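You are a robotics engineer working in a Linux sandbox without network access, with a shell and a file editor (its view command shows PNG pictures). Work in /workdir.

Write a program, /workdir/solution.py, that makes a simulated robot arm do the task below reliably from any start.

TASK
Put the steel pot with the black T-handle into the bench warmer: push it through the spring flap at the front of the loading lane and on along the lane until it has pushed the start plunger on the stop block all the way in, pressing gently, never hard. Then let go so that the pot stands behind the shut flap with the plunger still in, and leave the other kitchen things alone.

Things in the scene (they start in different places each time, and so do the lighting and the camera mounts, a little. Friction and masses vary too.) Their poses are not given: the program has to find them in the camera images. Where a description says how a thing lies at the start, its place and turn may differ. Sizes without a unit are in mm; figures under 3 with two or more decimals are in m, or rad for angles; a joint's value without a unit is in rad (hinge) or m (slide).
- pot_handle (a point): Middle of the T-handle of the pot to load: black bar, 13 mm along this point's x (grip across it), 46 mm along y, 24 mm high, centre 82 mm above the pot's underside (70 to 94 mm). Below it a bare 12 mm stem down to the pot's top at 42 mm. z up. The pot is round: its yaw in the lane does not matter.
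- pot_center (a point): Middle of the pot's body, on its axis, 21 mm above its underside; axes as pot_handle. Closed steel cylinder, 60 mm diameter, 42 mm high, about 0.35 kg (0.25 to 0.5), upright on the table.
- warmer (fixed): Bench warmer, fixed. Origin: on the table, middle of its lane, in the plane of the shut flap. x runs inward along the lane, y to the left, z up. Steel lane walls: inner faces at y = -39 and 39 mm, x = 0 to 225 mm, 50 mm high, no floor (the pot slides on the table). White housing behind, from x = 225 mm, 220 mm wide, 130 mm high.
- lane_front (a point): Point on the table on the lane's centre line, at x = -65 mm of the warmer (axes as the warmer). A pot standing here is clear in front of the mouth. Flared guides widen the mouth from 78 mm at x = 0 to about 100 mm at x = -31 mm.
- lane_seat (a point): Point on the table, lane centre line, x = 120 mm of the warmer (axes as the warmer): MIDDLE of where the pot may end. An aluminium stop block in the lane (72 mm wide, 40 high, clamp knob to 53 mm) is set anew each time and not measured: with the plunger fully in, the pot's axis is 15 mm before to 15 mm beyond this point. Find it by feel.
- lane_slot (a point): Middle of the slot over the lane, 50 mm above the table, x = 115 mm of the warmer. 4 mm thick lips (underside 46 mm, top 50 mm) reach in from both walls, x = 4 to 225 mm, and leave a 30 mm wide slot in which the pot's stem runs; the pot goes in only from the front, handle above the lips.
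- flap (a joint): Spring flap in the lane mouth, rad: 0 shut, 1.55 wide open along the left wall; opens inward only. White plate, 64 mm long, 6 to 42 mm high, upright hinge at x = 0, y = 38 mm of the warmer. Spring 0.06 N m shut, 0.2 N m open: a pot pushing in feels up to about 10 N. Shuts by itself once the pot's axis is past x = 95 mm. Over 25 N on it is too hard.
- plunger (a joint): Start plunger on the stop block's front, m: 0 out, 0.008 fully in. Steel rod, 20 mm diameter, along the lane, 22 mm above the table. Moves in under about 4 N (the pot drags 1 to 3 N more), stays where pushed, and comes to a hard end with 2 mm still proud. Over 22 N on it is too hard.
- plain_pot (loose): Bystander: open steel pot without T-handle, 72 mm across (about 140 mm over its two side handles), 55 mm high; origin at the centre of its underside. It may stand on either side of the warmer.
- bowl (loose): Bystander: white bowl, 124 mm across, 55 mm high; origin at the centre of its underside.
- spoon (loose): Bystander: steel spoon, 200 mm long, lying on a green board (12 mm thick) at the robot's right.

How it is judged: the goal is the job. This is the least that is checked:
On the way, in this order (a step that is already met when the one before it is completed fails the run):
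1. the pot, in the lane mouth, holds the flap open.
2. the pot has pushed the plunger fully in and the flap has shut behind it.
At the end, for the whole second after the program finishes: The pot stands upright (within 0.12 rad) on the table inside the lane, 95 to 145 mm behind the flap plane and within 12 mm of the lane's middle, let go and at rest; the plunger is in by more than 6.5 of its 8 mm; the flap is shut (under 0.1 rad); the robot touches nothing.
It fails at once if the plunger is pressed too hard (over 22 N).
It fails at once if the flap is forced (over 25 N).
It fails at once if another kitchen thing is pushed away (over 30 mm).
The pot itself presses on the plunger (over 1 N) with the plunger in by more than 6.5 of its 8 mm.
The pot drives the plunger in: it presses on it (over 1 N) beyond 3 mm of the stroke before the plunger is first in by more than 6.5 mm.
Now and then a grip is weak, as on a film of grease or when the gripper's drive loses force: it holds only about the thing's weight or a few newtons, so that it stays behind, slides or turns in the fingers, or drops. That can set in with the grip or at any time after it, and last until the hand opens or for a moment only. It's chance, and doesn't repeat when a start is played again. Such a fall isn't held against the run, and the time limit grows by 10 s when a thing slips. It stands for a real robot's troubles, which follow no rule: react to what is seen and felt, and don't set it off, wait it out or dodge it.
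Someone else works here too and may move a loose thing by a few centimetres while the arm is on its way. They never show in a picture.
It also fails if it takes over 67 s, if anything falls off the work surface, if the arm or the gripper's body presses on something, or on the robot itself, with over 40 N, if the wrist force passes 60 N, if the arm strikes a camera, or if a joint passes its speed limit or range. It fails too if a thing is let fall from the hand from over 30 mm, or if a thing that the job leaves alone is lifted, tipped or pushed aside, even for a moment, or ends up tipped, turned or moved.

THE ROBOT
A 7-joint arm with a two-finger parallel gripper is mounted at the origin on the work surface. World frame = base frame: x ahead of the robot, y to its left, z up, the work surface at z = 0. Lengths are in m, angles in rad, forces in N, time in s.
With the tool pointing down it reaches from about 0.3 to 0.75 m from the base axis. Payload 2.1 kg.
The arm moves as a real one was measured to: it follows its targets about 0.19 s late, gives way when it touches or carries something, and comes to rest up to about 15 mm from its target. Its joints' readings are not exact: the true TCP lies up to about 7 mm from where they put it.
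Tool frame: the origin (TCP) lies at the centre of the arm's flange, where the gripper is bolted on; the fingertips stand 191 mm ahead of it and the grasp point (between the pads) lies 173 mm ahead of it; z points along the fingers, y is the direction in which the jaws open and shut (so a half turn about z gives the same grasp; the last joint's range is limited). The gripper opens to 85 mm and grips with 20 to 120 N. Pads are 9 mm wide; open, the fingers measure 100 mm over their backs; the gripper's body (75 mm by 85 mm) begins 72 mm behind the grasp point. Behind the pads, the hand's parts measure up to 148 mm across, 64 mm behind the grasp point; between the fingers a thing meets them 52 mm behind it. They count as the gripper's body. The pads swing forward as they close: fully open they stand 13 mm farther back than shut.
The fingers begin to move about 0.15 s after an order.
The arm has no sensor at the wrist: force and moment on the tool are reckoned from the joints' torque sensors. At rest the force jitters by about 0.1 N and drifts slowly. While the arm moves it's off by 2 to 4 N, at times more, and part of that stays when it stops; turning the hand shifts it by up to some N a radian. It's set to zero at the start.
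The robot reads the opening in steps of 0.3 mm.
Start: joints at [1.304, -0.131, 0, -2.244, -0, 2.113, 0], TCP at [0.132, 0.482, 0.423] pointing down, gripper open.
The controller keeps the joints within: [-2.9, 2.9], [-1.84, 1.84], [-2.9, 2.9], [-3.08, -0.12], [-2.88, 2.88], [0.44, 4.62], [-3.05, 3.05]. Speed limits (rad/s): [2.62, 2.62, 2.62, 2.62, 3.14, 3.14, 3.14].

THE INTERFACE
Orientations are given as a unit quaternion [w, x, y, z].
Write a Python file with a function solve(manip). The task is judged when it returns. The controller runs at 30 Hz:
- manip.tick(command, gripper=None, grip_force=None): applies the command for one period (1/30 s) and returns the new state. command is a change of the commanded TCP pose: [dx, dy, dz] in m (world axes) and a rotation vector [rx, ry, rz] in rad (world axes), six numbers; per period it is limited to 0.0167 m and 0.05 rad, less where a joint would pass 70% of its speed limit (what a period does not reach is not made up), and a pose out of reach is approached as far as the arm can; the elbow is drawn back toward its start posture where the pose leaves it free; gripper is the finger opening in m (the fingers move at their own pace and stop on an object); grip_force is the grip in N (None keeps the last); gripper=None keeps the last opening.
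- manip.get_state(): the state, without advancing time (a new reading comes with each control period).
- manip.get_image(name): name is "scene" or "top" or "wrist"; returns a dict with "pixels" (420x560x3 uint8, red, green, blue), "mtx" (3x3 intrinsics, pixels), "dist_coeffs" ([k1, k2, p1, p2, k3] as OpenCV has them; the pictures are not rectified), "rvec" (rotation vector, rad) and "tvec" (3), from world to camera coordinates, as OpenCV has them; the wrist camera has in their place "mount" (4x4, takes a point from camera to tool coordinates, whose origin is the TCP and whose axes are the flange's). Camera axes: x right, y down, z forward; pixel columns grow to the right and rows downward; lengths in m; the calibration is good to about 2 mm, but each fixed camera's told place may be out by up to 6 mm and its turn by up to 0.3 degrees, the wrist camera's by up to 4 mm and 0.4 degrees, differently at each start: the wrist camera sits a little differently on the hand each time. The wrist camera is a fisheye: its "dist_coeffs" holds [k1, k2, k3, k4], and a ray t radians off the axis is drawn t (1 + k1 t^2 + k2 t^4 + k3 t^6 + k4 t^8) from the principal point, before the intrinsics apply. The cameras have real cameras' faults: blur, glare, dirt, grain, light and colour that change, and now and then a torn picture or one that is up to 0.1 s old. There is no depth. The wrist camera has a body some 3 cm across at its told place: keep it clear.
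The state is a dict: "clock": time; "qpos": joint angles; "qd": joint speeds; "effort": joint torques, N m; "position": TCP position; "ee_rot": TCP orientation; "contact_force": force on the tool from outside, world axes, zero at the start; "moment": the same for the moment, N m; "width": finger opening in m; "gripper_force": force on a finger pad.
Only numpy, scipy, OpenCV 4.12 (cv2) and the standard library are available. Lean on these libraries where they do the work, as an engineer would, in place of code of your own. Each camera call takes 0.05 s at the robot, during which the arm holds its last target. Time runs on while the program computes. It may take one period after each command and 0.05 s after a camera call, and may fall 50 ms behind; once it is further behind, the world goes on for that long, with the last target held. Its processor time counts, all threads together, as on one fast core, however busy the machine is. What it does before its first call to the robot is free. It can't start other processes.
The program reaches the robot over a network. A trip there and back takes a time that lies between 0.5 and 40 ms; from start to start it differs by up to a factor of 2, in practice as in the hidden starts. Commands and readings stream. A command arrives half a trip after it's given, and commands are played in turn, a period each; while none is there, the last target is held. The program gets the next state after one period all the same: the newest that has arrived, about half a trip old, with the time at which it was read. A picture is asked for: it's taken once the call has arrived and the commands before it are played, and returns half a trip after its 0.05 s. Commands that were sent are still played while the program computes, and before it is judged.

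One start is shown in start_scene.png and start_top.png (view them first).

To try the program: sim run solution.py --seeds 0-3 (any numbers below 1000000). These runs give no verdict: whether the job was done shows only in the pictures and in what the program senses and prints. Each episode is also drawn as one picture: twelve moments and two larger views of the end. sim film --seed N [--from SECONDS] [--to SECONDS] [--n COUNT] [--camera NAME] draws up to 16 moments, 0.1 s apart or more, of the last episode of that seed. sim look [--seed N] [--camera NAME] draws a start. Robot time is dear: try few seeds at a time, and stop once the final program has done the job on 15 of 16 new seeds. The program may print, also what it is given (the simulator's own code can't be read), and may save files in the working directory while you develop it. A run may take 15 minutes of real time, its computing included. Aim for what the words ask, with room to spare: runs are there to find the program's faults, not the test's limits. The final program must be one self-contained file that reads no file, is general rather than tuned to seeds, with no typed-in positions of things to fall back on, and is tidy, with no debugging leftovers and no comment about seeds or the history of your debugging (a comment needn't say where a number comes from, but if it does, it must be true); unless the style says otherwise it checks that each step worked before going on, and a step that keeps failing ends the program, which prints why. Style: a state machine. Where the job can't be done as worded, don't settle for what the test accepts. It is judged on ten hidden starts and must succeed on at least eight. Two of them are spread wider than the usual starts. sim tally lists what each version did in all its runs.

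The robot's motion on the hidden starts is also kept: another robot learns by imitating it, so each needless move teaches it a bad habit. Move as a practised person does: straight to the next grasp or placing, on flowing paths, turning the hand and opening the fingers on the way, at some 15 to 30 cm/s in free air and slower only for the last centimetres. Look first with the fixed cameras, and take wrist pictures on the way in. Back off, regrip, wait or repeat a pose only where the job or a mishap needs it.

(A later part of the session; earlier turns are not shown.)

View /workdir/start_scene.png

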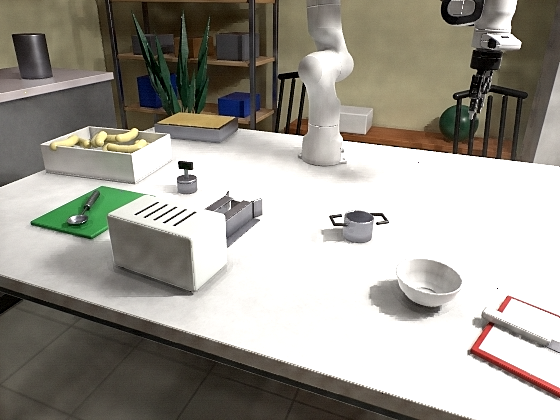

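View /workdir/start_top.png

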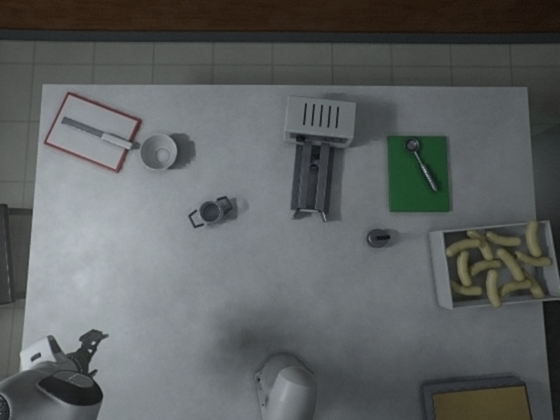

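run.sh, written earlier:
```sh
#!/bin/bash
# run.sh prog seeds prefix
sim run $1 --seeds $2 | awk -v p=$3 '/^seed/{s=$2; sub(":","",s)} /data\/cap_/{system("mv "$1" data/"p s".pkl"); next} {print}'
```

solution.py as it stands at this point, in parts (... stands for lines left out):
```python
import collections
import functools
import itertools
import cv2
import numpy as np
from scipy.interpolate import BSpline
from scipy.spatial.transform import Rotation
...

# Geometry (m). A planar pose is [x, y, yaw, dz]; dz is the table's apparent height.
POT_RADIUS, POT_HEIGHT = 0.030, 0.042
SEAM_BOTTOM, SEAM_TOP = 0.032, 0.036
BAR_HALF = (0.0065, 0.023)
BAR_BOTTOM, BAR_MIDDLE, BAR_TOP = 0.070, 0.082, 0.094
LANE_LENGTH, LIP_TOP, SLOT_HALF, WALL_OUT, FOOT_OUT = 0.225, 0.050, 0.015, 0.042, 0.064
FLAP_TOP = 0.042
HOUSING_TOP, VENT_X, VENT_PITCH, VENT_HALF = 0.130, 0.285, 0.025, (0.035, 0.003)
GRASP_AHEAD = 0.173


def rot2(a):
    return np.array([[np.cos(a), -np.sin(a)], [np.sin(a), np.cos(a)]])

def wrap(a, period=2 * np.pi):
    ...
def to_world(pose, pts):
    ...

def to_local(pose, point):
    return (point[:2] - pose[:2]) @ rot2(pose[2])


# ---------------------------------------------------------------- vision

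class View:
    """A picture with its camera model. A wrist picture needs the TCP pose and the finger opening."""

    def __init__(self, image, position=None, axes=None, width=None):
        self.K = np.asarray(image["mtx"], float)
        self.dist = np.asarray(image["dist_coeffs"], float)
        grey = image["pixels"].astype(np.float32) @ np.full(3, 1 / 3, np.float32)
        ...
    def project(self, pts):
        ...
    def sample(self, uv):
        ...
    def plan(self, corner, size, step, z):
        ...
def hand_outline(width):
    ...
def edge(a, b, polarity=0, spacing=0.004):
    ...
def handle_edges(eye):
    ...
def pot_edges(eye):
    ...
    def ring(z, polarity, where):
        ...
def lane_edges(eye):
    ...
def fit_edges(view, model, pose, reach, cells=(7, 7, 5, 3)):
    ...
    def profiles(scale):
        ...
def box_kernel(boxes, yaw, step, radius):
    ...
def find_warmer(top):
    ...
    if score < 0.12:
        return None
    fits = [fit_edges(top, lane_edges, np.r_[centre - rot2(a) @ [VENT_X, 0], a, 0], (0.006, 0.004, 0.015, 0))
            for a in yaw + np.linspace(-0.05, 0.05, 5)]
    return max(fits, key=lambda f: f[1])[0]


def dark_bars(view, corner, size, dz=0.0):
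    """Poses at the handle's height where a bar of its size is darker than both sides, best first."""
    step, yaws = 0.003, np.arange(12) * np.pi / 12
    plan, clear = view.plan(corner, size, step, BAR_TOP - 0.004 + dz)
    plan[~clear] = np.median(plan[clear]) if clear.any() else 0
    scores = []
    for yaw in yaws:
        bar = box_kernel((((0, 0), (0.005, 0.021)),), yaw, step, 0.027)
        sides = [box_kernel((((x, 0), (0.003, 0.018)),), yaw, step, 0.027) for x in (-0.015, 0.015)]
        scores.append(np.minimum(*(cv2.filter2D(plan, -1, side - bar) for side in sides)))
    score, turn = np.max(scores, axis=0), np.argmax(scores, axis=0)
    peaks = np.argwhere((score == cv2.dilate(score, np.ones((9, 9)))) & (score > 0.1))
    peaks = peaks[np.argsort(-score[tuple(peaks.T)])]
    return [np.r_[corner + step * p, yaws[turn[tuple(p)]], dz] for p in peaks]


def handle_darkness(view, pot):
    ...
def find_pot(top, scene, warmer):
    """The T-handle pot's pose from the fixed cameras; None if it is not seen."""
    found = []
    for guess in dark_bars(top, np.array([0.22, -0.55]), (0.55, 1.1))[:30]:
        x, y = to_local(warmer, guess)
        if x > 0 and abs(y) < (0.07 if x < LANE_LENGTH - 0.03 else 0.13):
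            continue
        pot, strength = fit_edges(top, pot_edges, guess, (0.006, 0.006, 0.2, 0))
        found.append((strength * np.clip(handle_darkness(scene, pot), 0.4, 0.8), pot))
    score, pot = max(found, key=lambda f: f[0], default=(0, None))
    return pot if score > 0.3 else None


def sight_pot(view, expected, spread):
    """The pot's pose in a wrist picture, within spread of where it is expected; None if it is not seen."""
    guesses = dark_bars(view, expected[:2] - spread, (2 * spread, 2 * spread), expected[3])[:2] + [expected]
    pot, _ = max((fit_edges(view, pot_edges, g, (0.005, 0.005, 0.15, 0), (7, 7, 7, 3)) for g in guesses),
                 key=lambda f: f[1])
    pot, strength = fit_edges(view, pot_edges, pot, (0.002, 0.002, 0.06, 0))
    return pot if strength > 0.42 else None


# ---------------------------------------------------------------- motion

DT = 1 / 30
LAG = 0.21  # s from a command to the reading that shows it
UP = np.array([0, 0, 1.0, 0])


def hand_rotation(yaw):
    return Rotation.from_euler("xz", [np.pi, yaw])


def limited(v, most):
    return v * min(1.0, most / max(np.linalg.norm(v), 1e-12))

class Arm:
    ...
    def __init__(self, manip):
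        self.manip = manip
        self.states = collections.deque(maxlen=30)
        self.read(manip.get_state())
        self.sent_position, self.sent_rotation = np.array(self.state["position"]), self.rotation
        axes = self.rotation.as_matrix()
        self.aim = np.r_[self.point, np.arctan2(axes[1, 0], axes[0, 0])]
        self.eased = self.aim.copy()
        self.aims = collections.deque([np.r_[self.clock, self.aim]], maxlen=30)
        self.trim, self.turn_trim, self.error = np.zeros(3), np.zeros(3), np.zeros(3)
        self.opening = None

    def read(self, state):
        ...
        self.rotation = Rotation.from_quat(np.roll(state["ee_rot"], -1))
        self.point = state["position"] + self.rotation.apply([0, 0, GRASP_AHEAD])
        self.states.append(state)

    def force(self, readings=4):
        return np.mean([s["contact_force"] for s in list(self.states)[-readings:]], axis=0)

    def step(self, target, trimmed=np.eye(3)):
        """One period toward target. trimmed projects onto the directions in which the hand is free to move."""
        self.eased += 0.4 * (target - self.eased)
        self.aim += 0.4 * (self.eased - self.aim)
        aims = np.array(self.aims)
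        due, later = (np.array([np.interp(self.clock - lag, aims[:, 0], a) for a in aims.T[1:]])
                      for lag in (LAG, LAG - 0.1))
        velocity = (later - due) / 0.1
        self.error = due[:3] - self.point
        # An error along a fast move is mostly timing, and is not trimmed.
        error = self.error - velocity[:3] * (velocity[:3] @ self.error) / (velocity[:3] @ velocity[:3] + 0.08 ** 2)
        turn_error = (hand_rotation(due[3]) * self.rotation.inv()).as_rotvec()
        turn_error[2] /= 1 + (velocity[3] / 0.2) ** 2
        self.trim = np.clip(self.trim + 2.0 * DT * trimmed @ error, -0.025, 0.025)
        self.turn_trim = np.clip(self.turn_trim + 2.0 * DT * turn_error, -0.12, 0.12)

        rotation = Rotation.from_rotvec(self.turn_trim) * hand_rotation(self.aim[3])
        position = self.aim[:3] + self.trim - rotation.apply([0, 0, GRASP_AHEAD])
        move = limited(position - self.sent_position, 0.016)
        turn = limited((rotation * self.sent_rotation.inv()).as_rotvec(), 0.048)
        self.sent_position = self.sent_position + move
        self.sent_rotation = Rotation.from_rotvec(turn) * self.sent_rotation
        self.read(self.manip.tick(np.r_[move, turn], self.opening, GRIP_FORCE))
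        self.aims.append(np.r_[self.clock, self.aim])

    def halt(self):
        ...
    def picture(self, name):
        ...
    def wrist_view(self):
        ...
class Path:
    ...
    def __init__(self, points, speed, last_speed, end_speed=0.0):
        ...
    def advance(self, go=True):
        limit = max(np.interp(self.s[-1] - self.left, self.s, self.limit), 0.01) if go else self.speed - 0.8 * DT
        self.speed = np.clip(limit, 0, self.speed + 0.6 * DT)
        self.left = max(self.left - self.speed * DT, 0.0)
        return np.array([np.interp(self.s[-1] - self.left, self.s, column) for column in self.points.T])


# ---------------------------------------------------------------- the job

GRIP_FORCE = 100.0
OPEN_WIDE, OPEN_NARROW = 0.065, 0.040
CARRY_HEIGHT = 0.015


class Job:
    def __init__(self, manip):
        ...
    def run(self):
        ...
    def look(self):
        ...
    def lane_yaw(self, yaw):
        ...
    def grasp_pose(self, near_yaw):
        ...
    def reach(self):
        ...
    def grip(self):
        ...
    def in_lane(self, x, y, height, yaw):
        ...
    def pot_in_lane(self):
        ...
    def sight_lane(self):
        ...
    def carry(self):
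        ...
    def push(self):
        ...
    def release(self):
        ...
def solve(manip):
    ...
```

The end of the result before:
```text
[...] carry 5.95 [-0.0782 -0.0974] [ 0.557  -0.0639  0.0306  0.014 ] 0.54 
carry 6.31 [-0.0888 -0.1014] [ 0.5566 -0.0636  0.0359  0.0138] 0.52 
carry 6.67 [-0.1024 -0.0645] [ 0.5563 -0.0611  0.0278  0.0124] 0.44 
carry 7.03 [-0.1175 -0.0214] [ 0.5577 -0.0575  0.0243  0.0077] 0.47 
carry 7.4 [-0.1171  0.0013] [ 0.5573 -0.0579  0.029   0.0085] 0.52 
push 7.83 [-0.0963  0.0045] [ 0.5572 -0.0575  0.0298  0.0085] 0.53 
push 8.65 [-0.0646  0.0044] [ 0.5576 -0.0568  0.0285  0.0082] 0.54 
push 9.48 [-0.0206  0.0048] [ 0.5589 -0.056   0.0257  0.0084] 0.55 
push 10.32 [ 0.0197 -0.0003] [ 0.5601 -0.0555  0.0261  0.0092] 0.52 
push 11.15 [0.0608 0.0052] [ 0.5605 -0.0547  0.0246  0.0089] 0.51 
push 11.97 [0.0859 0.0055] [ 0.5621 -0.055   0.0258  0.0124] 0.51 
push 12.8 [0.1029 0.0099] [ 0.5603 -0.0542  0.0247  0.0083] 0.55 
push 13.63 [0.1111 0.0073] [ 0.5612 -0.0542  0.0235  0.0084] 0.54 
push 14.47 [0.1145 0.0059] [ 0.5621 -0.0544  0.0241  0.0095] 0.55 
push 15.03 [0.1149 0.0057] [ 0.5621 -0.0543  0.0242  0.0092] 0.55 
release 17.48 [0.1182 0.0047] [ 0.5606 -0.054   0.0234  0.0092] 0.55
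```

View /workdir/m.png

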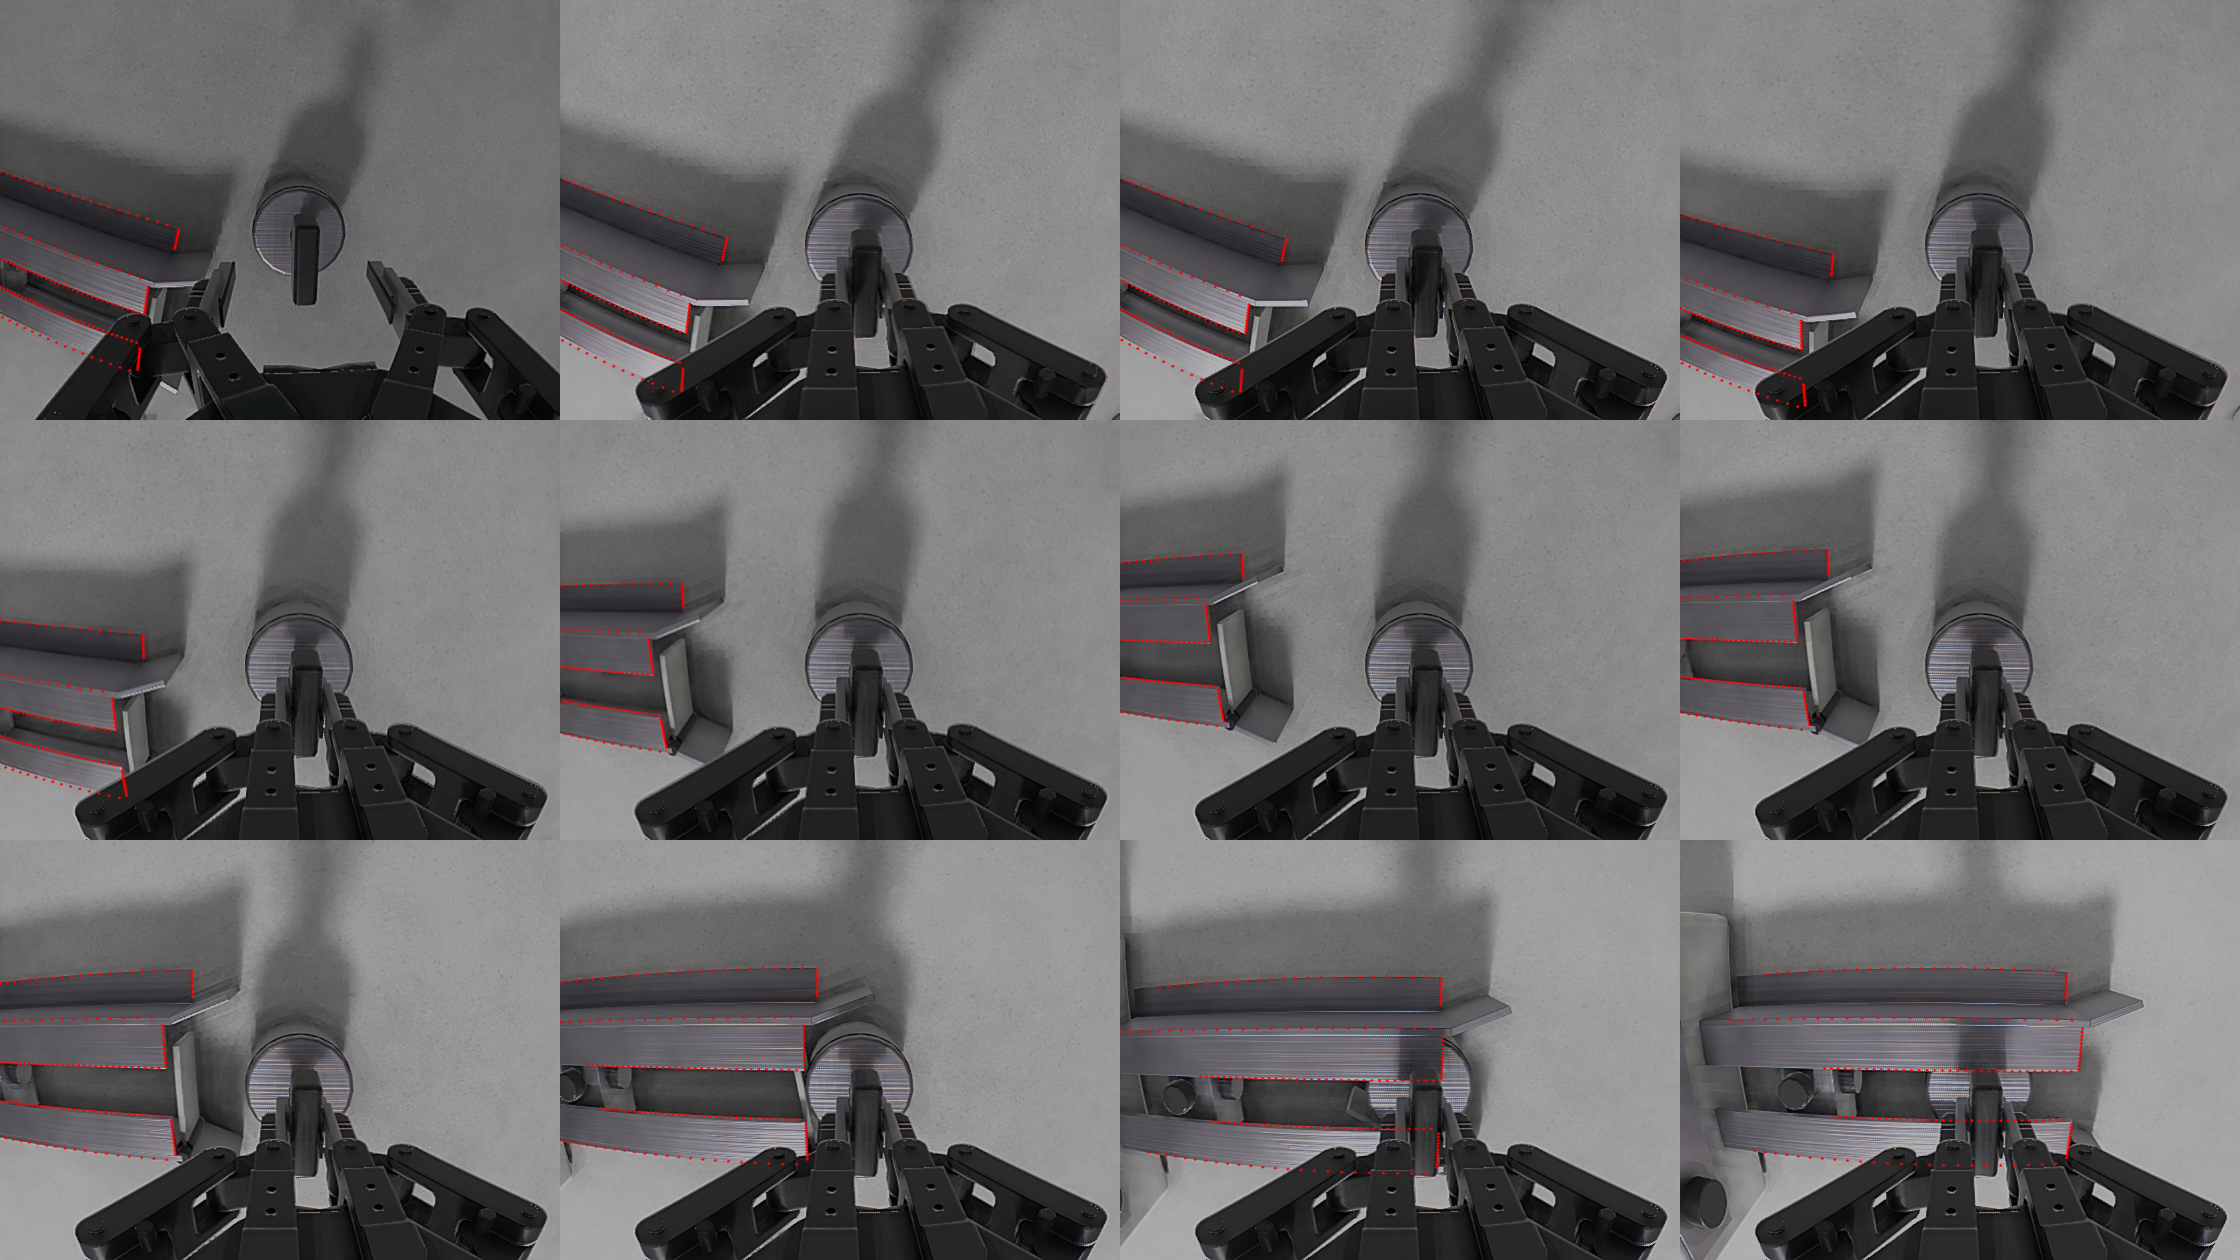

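```bash
cd /workdir; python3 - <<'E'
s=open('vis.py').read()
a=s.index("def sight_pot")
s=s[:a]+'''def sight_pot(view, model, expected, spread):
    """The pot's pose in a wrist picture, within about spread of where it is expected; None if it is not seen."""
    guesses = dark_bars(view, expected[:2] - spread, (2 * spread, 2 * spread))[:2] + [expected]
    pot, _ = max((fit_edges(view, model, g, (0.005, 0.005, 0.15, 0), (7, 7, 7, 3)) for g in guesses),
                 key=lambda f: f[1])
    pot, strength = fit_edges(view, model, pot, (0.002, 0.002, 0.06, 0))
    return pot if strength > SURE_EDGES else None
'''
s=s.replace("def dark_bars(view, corner, size, dz=0.0)","def dark_bars(view, corner, size)").replace("BAR_TOP - 0.004 + dz","BAR_TOP - 0.004").replace("yaws[turn[tuple(p)]], dz]","yaws[turn[tuple(p)]], 0]")
s=s.replace("FLAP_TOP = 0.042\n","GUIDE_TIP = (-0.031, 0.054)\n")
s=s.replace("class View:","SURE_EDGES = 0.35  # mean edge strength above which a wrist fit is believed\n\n\nclass View:").replace("vision\n\nSURE","vision\n\nSURE")
s=s.replace("return pot if score > 0.3 else None","return pot if score > 0.25 else None")
open('vis.py','w').write(s)
m=open('mot.py').read()
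m=m[:m.index("# ---------------------------------------------------------------- the job")]
m=m.replace("UP = np.array([0, 0, 1.0, 0])\n","UP = np.array([0, 0, 1.0, 0])\nFREE, BOUND = np.eye(3), np.zeros((3, 3))\nGRIP_FORCE = 100.0\n")
m=m.replace("trimmed=np.eye(3)","trimmed=FREE")
m=m.replace("        self.opening = None\n","        self.opening = None\n        self.load_sag, self.lift = 0.0, 0.0\n")
m=m.replace("        position = self.aim[:3] + self.trim -","        self.lift += 0.2 * (self.load_sag - self.lift)\n        position = self.aim[:3] + self.trim + [0, 0, self.lift] -")
open('arm.py','w').write(m)
E
cat > job.py <<'E'
# ---------------------------------------------------------------- the job

OPEN = 0.060
CARRY_HEIGHT = 0.016  # low, so that a pot that slips lands upright
POT_WEIGHT, POT_SAG = 3.5, 0.008  # N, and how far the arm gives way under it
SET_DOWN_X, SLOW_X, SEAT_RANGE = -0.060, 0.088, (0.098, 0.145)  # the pot's axis along the lane
PRESS_FORCE = 8.5  # N over the sliding drag: about twice what moves the plunger
JAM_FORCE = 16.0
MOST_MISHAPS, TIME_LIMIT = 6, 60.0


class Job:
    """The state machine. Each state is a method that returns the next state, or None at the end.

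    look -> reach -> grip -> carry -> push -> press -> release -> verify
    After a mishap, let_go or stand_back lead back to reach."""

    def __init__(self, manip):
        self.arm = Arm(manip)
        self.home = self.arm.aim.copy()
        self.mishaps = 0
        self.lane = None  # the warmer's pose
        self.lane_from_top = None
        self.lane_sightings = []
        self.pot = None  # the pot's pose while it is not in the hand
        self.in_hand = None  # the pot's underside in tool axes, from the grasp point, as the wrist camera sees it
        self.held = None  # the same, corrected for the table's apparent height
        self.grasp_z = self.grasp_width = self.grasp_trim = None
        self.no_load = np.zeros(3)  # force reading with nothing on the hand
        self.drive_x = self.sink = self.drag = 0.0
        self.relaxed_trim = np.zeros(3)

    def run(self):
        state = self.look
        while state is not None:
            print(f"{self.arm.clock:5.1f} s  {state.__name__}")
            if state in (self.look, self.reach) and (self.mishaps > MOST_MISHAPS or self.arm.clock > TIME_LIMIT):
                print("Giving up: the step above keeps failing.")
                return
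            state = state()

    def mishap(self, why, state):
        print(f"         {why}")
        self.mishaps += 1
        return state

    # -- geometry and sensing

    def lane_yaw(self, near):
        """The hand's yaw with the jaws along the lane, so that a pad, not friction, pushes the handle."""
        return near + wrap(self.lane[2] + np.pi / 2 - near, np.pi)

    def grasp_pose(self, near):
        return np.r_[self.pot[:2], BAR_MIDDLE, near + wrap(self.pot[2] + np.pi / 2 - near, np.pi)]

    def lane_pose(self, x, y, height, yaw):
        """The hand's pose that puts the held pot at x, y of the lane and height over the table."""
        xy = self.lane[:2] + rot2(self.lane[2]) @ [x, y] - hand_rotation(yaw).apply(self.held)[:2]
        return np.r_[xy, self.grasp_z + height, yaw]

    def held_pot(self):
        return self.arm.point + self.arm.rotation.apply(self.held)

    def held_x(self):
        return to_local(self.lane, self.held_pot())[0]

    def in_lane(self, point):
        x, y = to_local(self.lane, point)
        return x > SET_DOWN_X - 0.01 and abs(y) < 0.02

    def pot_model(self):
        """Under the lips only the handle shows."""
        hidden = self.in_lane(self.pot) and to_local(self.lane, self.pot)[0] > -0.02
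        return handle_edges if hidden else pot_edges

    def resistance(self):
        """Force against the hand along the lane."""
        return -(self.arm.force() - self.no_load)[:2] @ rot2(self.lane[2])[:, 0]

    def see_pot(self, spread):
        view, _, _ = self.arm.wrist_view()
        pot = sight_pot(view, self.pot_model(), self.pot, spread)
        if pot is not None:
            self.pot = pot
        return pot is not None

    def see_lane(self, view):
        """Correct the lane's place from a wrist picture; its direction is kept from the top camera."""
        lane, strength = fit_edges(view, lane_edges, self.lane_from_top, (0.018, 0.018, 0.015, 0.008), (15, 15, 3, 3))
        if strength < SURE_EDGES:
            return
        self.lane_sightings.append(lane)
        recent = np.array(self.lane_sightings[-3:])
        x = np.median([to_local(self.lane_from_top, seen)[0] for seen in recent])
        y = to_local(self.lane_from_top, lane)[1]
        self.lane = np.r_[to_world(self.lane_from_top, (x, y, 0))[:2], self.lane_from_top[2:]]
        # The pot was placed on a table at height 0; slide it along the line of sight to the lane's height.
        sight = (view.centre - self.arm.point) @ self.arm.rotation.as_matrix() - self.in_hand
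        self.held = self.in_hand + sight * np.median(recent[:, 3]) / (abs(sight[2]) - POT_HEIGHT)

    def see_in_hand(self, view, point, axes, expected):
        """Where the pot is in the hand, or None if it is not near where it is expected."""
        foot = point + axes @ expected
        guess = np.r_[foot[:2], np.arctan2(axes[1, 1], axes[0, 1]), foot[2]]
        pot, strength = fit_edges(view, self.pot_model(), guess, (0.007, 0.007, 0.03, 0), (11, 11, 3, 3))
        return (pot[[0, 1, 3]] - point) @ axes if strength > SURE_EDGES else None

    def seen_slipping(self, picture):
        """Whether the pot has shifted in the fingers; a second picture has to agree."""
        for second in (False, True):
            now = self.see_in_hand(*(self.arm.wrist_view() if second else picture), self.in_hand)
            if now is not None and abs(now[0] - self.in_hand[0]) < 0.003:
                return False
        return True

    def felt_slipping(self):
        return self.arm.state["gripper_force"] < 0.4 * GRIP_FORCE or abs(self.arm.width - self.grasp_width) > 0.004

    # -- moves shared by states

    def travel(self, points, speed):
        path = Path(points, speed, 0.6 * speed)
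        while path.left > 0:
            self.arm.step(path.advance())

    def slide(self, speed):
        """One period along the lane, slower against resistance, with the table bearing the pot's weight."""
        arm = self.arm
        self.drive_x += DT * min(speed, np.interp(self.resistance(), [7, 13], [0.08, 0.02]))
        rate = 0.002 * (arm.force()[2] - self.no_load[2])
        if arm.point[2] < self.grasp_z - 0.004:
            rate = max(rate, 0.005)
        self.sink = np.clip(self.sink + DT * rate, -0.020, 0.008)
        across = np.r_[rot2(self.lane[2])[:, 1], 0]
        rubbing = abs((arm.force() - self.no_load) @ across) > 6
        arm.step(self.lane_pose(self.drive_x, 0, self.sink, self.lane_yaw(arm.aim[3])),
                 BOUND if rubbing else np.outer(across, across))

    def unload(self):
        """Take back what the arm has been wound up by, so that it does not spring when the fingers open."""
        arm = self.arm
        start, wound = arm.halt(), arm.turn_trim.copy()
        along = np.r_[rot2(self.lane[2])[:, 0], 0, 0]
        lead = max((start[:3] + arm.trim - arm.point) @ along[:3] - 0.002, 0)
        for share in np.minimum(np.arange(1, 15) / 10, 1):
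            arm.turn_trim = wound + share * (self.relaxed_trim - wound)
            arm.step(start - share * lead * along, BOUND)

    def open_hand(self):
        arm = self.arm
        self.pot = np.r_[self.held_pot()[:2], arm.aim[3] + np.pi / 2, 0]
        arm.opening, arm.load_sag = OPEN, 0.0
        hold, deadline = arm.halt(), arm.clock + 1.5
        while arm.width < 0.025 and arm.clock < deadline:
            arm.step(hold, BOUND)
        return arm.width >= 0.025

    # -- states

    def look(self):
        top, scene = View(self.arm.picture("top")), View(self.arm.picture("scene"))
        if self.lane is None:
            self.lane = self.lane_from_top = find_warmer(top)
        if self.lane is None:
            return self.mishap("the warmer is not in the top picture", self.look)
        self.pot = find_pot(top, scene, self.lane)
        if self.pot is None:
            return self.mishap("no upright pot with a T-handle is in the pictures", self.look)
        return self.reach

    def reach(self):
        """Swing over the pot and down round its handle, steered by wrist pictures."""
        arm = self.arm
        start = arm.halt()
        planned = self.choose_grasp(start[3])
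        path = Path(self.reach_points(start, planned), 0.30, 0.07)
        arm.opening = OPEN
        looked, seen, rest = -np.inf, -np.inf, arm.force(8)[2]
        deadline = arm.clock + 4 + path.left / 0.2
        while path.left > 0:
            if 0.015 < path.left < 0.16 and arm.clock > looked + 0.35:
                looked = arm.clock
                if self.see_pot(0.075):
                    seen = looked
            goal = self.grasp_pose(planned[3])
            lined_up = arm.clock < seen + 0.8 and np.linalg.norm(goal[:2] - arm.aim[:2]) < 0.012
            arm.step(path.advance(lined_up or not 0.03 < path.left < 0.065) + goal - planned)
            if path.left > 0.05:
                rest = arm.force(8)[2]
            elif arm.force()[2] > rest + 6:
                return self.mishap("a finger landed on something", self.rise)
            if arm.clock > deadline:
                return self.mishap("the wrist camera does not find the pot", self.stand_back)
        return self.grip

    def choose_grasp(self, yaw):
        """Of the two grasps, the one with less turning that keeps the last joint in range here and in the lane."""
        bearing = np.arctan2(self.pot[1], self.pot[0])

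        def cost(grasp):
            wrist = max(abs(grasp[3] - bearing), abs(self.lane_yaw(grasp[3])))
            return abs(grasp[3] - yaw) + 100 * max(wrist - 2.6, 0)

        return min((self.grasp_pose(yaw + k * np.pi) for k in (-1, 0, 1)), key=cost)

    @staticmethod
    def reach_points(start, grasp):
        descent = [grasp + height * UP for height in (0.08, 0.04, 0)]
        if np.linalg.norm(grasp[:2] - start[:2]) < 0.15:
            return [start, *descent]
        middle = (start + grasp) / 2
        middle[:2] *= max(1, 0.42 / np.linalg.norm(middle[:2]))  # keep clear of the robot's base
        middle[2:] = start[2], 0.2 * start[3] + 0.8 * grasp[3]
        return [start, middle, grasp + 0.14 * UP, *descent]

    def grip(self):
        arm = self.arm
        goal, rest, deadline = self.grasp_pose(arm.aim[3]), arm.force(8)[2], arm.clock + 1.5
        while np.linalg.norm(goal[:3] - arm.point) > 0.005 and arm.clock < deadline:
            arm.step(goal)
            if arm.force()[2] > rest + 6:
                return self.mishap("a finger landed on something", self.rise)
        arm.opening, deadline = 0.0, arm.clock + 1.2
        while (arm.width > 0.016 or arm.state["gripper_force"] < 0.8 * GRIP_FORCE) and arm.clock < deadline:
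            if arm.width > 0.03:
                self.no_load = arm.force(8)
            arm.step(goal, FREE if arm.width > 0.03 else BOUND)
        picture = arm.wrist_view()
        self.grasp_z, self.grasp_width, self.grasp_trim = arm.point[2], arm.width, arm.trim[2]
        self.relaxed_trim = arm.turn_trim.copy()
        self.in_hand = self.held = (self.pot[[0, 1, 3]] - picture[1]) @ picture[2]
        if not 0.006 < arm.width < 0.017 or self.felt_slipping():
            return self.mishap("the fingers have no firm hold of the handle", self.let_go)
        seen = self.see_in_hand(*picture, self.in_hand)
        if seen is not None:
            self.in_hand = self.held = seen
        return self.push if self.in_lane(self.pot) else self.carry

    def carry(self):
        """Lift the pot a little, take it round the guide and land it in front of the mouth."""
        arm = self.arm
        start = arm.halt()
        yaw = self.lane_yaw(start[3])
        planned = self.lane_pose(SET_DOWN_X, 0, 0, yaw)
        path = self.carry_path(start, yaw)
        looked = arm.clock + 0.2
        while path.left > 0:
            at_mouth = path.left < 0.07
            arm.load_sag = POT_SAG * min(path.left / 0.04, 1)
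            if arm.clock > looked + (0.35 if at_mouth else 0.55):
                looked, picture = arm.clock, arm.wrist_view()
                if self.seen_slipping(picture):
                    return self.mishap("the pot has shifted in the fingers", self.let_go)
                if at_mouth:
                    self.see_lane(picture[0])
            if self.felt_slipping():
                return self.mishap("the grip has gone slack", self.let_go)
            arm.step(path.advance() + self.lane_pose(SET_DOWN_X, 0, 0, yaw) - planned)
        self.no_load = arm.force(12) + [0, 0, POT_WEIGHT]
        return self.push

    def carry_path(self, start, yaw):
        """The least detour that keeps the pot clear of the lane's wall and guide."""
        here = to_local(self.lane, self.held_pot())
        side = np.sign(here[1])
        lined_up = np.array([SET_DOWN_X - 0.04, 0])
        wall = np.vstack([np.linspace(GUIDE_TIP, (0, WALL_OUT), 5), np.linspace((0, FOOT_OUT), (0.2, FOOT_OUT), 20)])
        for swing in np.arange(0, 0.16, 0.01):
            via = 0.6 * lined_up + 0.4 * here + swing * np.array([-0.7, 0.7 * side])
            points = [start, start + CARRY_HEIGHT * UP,
                      self.lane_pose(*(0.6 * here + 0.4 * via), CARRY_HEIGHT, 0.7 * start[3] + 0.3 * yaw),
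                      self.lane_pose(*via, CARRY_HEIGHT, 0.25 * start[3] + 0.75 * yaw),
                      self.lane_pose(*lined_up, CARRY_HEIGHT, yaw),
                      self.lane_pose(SET_DOWN_X - 0.015, 0, 0.001, yaw), self.lane_pose(SET_DOWN_X, 0, 0, yaw)]
            path = Path(points, 0.25, 0.07, 0.07)
            track = (path.points[:, :2] - self.lane[:2]) @ rot2(self.lane[2]) * [1, side]
            gap = np.linalg.norm(track[:, None] - wall, axis=2).min(axis=1) - POT_RADIUS
            if gap.min() > min(0.022, gap[0] - 0.002):
                break
        return path

    def push(self):
        """Slide the pot through the flap and along the lane."""
        arm = self.arm
        arm.load_sag = 0.0
        self.drive_x = to_local(self.lane, arm.eased[:3] + arm.rotation.apply(self.held))[0]
        self.sink = self.grasp_trim - arm.trim[2]
        self.relaxed_trim = arm.turn_trim.copy()
        checked, drags = False, [2.0]
        while (x := self.held_x()) < SLOW_X:
            if not checked and SET_DOWN_X < x < -0.035:
                checked, picture = True, arm.wrist_view()
                if self.seen_slipping(picture):
                    return self.mishap("the pot has shifted in the fingers", self.let_go)
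                self.see_lane(picture[0])
            if self.felt_slipping():
                return self.mishap("the grip has gone slack", self.let_go)
            if self.resistance() > JAM_FORCE or self.drive_x > x + 0.08:
                return self.mishap(f"the pot is stuck at {1000 * x:.0f} mm", self.back_off)
            if x > 0.05:
                drags.append(self.resistance())
            self.slide(np.interp(x, [SLOW_X - 0.035, SLOW_X - 0.005], [0.08, 0.03]))
        self.drag = np.clip(np.median(drags), 0, 4)
        self.relaxed_trim = arm.turn_trim.copy()
        return self.press

    def press(self):
        """Creep on until the force climbs while the pot stands still: the plunger is at its end."""
        track = collections.deque([self.held_x()], maxlen=8)
        while True:
            self.slide(0.03)
            track.append(self.held_x())
            force = self.resistance() - self.drag
            if self.felt_slipping():
                return self.mishap("the grip has gone slack", self.let_go)
            if force > PRESS_FORCE + 3 or (force > PRESS_FORCE and track[-1] - track[0] < 0.0015):
                break
            if track[-1] > SEAT_RANGE[1] + 0.01 or self.drive_x > track[-1] + 0.06:
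                return self.mishap("no stop is felt in the lane", self.let_go)
        if track[-1] < SEAT_RANGE[0]:
            return self.mishap(f"the pot is stuck at {1000 * track[-1]:.0f} mm", self.let_go)
        print(f"         hard stop at {1000 * track[-1]:.0f} mm, {force:.1f} N over the drag")
        return self.release

    def release(self):
        self.unload()
        if not self.open_hand():
            print("Giving up: the fingers do not open.")
            return None
        start = self.arm.halt()
        self.travel([start, start + 0.07 * UP], 0.2)
        for _ in range(8):
            self.arm.step(start + 0.07 * UP)
        return self.verify

    def verify(self):
        """Check in a wrist picture that the pot stands in its seat, far enough in for the flap to shut."""
        for _ in range(3):
            view, _, _ = self.arm.wrist_view()
            lane, strength = fit_edges(view, lane_edges, self.lane, (0.012, 0.012, 0.015, 0.008), (11, 11, 3, 3))
            pot = sight_pot(view, handle_edges, self.pot + [0, 0, 0, lane[3]], 0.04)
            if pot is None or strength < SURE_EDGES:
                continue
            x, y = to_local(lane, pot)
            if x < SEAT_RANGE[0]:
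                self.pot = pot
                return self.mishap(f"the pot stands only {1000 * x:.0f} mm in", self.reach)
            print(f"Done: the pot stands {1000 * x:.0f} mm behind the flap, {1000 * y:+.0f} mm off the middle.")
            return None
        print("Ended unsure: the hard stop was felt, but the wrist camera does not find the pot in the lane.")
        return None

    def back_off(self):
        """Draw a pot that is stuck in the mouth out again."""
        self.unload()
        if self.held_x() < 0.03:
            start = self.arm.halt()
            self.travel([start, self.lane_pose(SET_DOWN_X - 0.005, 0, self.sink, start[3])], 0.08)
        return self.let_go

    def let_go(self):
        """Stand the pot on the table, open the hand and find the pot again for a new grip."""
        arm = self.arm
        if self.in_lane(self.held_pot()) and self.resistance() > 3:
            self.unload()
        hold, deadline = arm.halt(), arm.clock + 1.5
        arm.load_sag = 0.0
        while (arm.width > 0.005 and arm.point[2] > self.grasp_z + 0.003 and arm.clock < deadline
               and arm.force()[2] < self.no_load[2] + 3):
            hold[2] = max(hold[2] - 0.04 * DT, self.grasp_z - 0.012)
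            arm.step(hold, BOUND)
        if not self.open_hand():
            print("Giving up: the fingers do not open.")
            return None
        hold = arm.halt()
        for _ in range(10):
            arm.step(hold, BOUND)
        if self.mishaps <= MOST_MISHAPS and self.see_pot(0.075):
            goal = self.grasp_pose(hold[3])
            along_bar, across_bar = (goal[:2] - arm.point[:2]) @ rot2(hold[3])
            if abs(across_bar) < 0.018 and abs(along_bar) < 0.03 and abs(goal[3] - hold[3]) < 0.4:
                self.travel([hold, goal], 0.08)
                return self.grip
        return self.rise

    def rise(self):
        start = self.arm.halt()
        self.travel([start, np.r_[start[:2], BAR_MIDDLE + 0.09, start[3]]], 0.2)
        self.see_pot(0.15)
        return self.reach

    def stand_back(self):
        """Clear the fixed cameras' view."""
        start = self.arm.halt()
        middle = (start + self.home) / 2
        middle[:2] *= max(1, 0.5 / np.linalg.norm(middle[:2]))
        middle[2] = self.home[2]
        self.travel([start, start + 0.1 * UP, middle, self.home], 0.3)
        return self.look


def solve(manip):
    Job(manip).run()
E
cat > mk.sh <<'E'
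cat head.py vis.py arm.py job.py > solution.py
E
cat > head.py <<'E'
"""Load the T-handle pot into the bench warmer.

The fixed cameras find the warmer and the pot; the wrist camera refines both on the way in. The pot is carried low
to the lane's mouth, slid through the flap and pressed on the plunger by feel. Job holds the state machine.
"""
E
sh mk.sh; ./run.sh dev.py 0-2 r
```

```text
seed 0: ran (15.32 s, 0.23 s of it while the program computed)
  peaks (forces smoothed over 0.04 s; joint_speed as a share of its limit): {'wrist_N': 13.07, 'joint_speed': 0.42}
  printed:
      0.0 s  look
      0.1 s  reach
      4.8 s  grip
      5.5 s  carry
      7.9 s  push
     10.2 s  press
             hard stop at 129 mm, 8.6 N over the drag
     12.2 s  release
     14.0 s  verify
    Done: the pot stands 127 mm behind the flap, -8 mm off the middle.
seed 1: ran (14.42 s, 0.33 s of it while the program computed)
  peaks (forces smoothed over 0.04 s; joint_speed as a share of its limit): {'wrist_N': 13.64, 'joint_speed': 0.41}
  printed:
      0.0 s  look
      0.1 s  reach
      3.7 s  grip
      4.6 s  carry
      7.2 s  push
      9.5 s  press
             hard stop at 119 mm, 8.8 N over the drag
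     11.2 s  release
     13.0 s  verify
    Done: the pot stands 111 mm behind the flap, +1 mm off the middle.
seed 2: ran (18.77 s, 0.28 s of it while the program computed)
  peaks (forces smoothed over 0.04 s; joint_speed as a share of its limit): {'wrist_N': 11.53, 'joint_speed': 0.36}; upsets: ['pot was moved 19 mm at 3.7 s']
  printed:
      0.0 s  look
      0.1 s  reach
      5.0 s  grip
      5.8 s  carry
             the pot has shifted in the fingers
      6.7 s  let_go
      8.6 s  grip
      9.4 s  carry
     11.6 s  push
     13.9 s  press
             hard stop at 124 mm, 8.9 N over the drag
     15.6 s  release
     17.4 s  verify
    Done: the pot stands 121 mm behind the flap, -3 mm off the middle.
seed 0 drawn, picture: /workdir/pics/film_21_0.png
seed 1 drawn, picture: /workdir/pics/film_21_1.png
seed 2 drawn, picture: /workdir/pics/film_21_2.png
3 run
```

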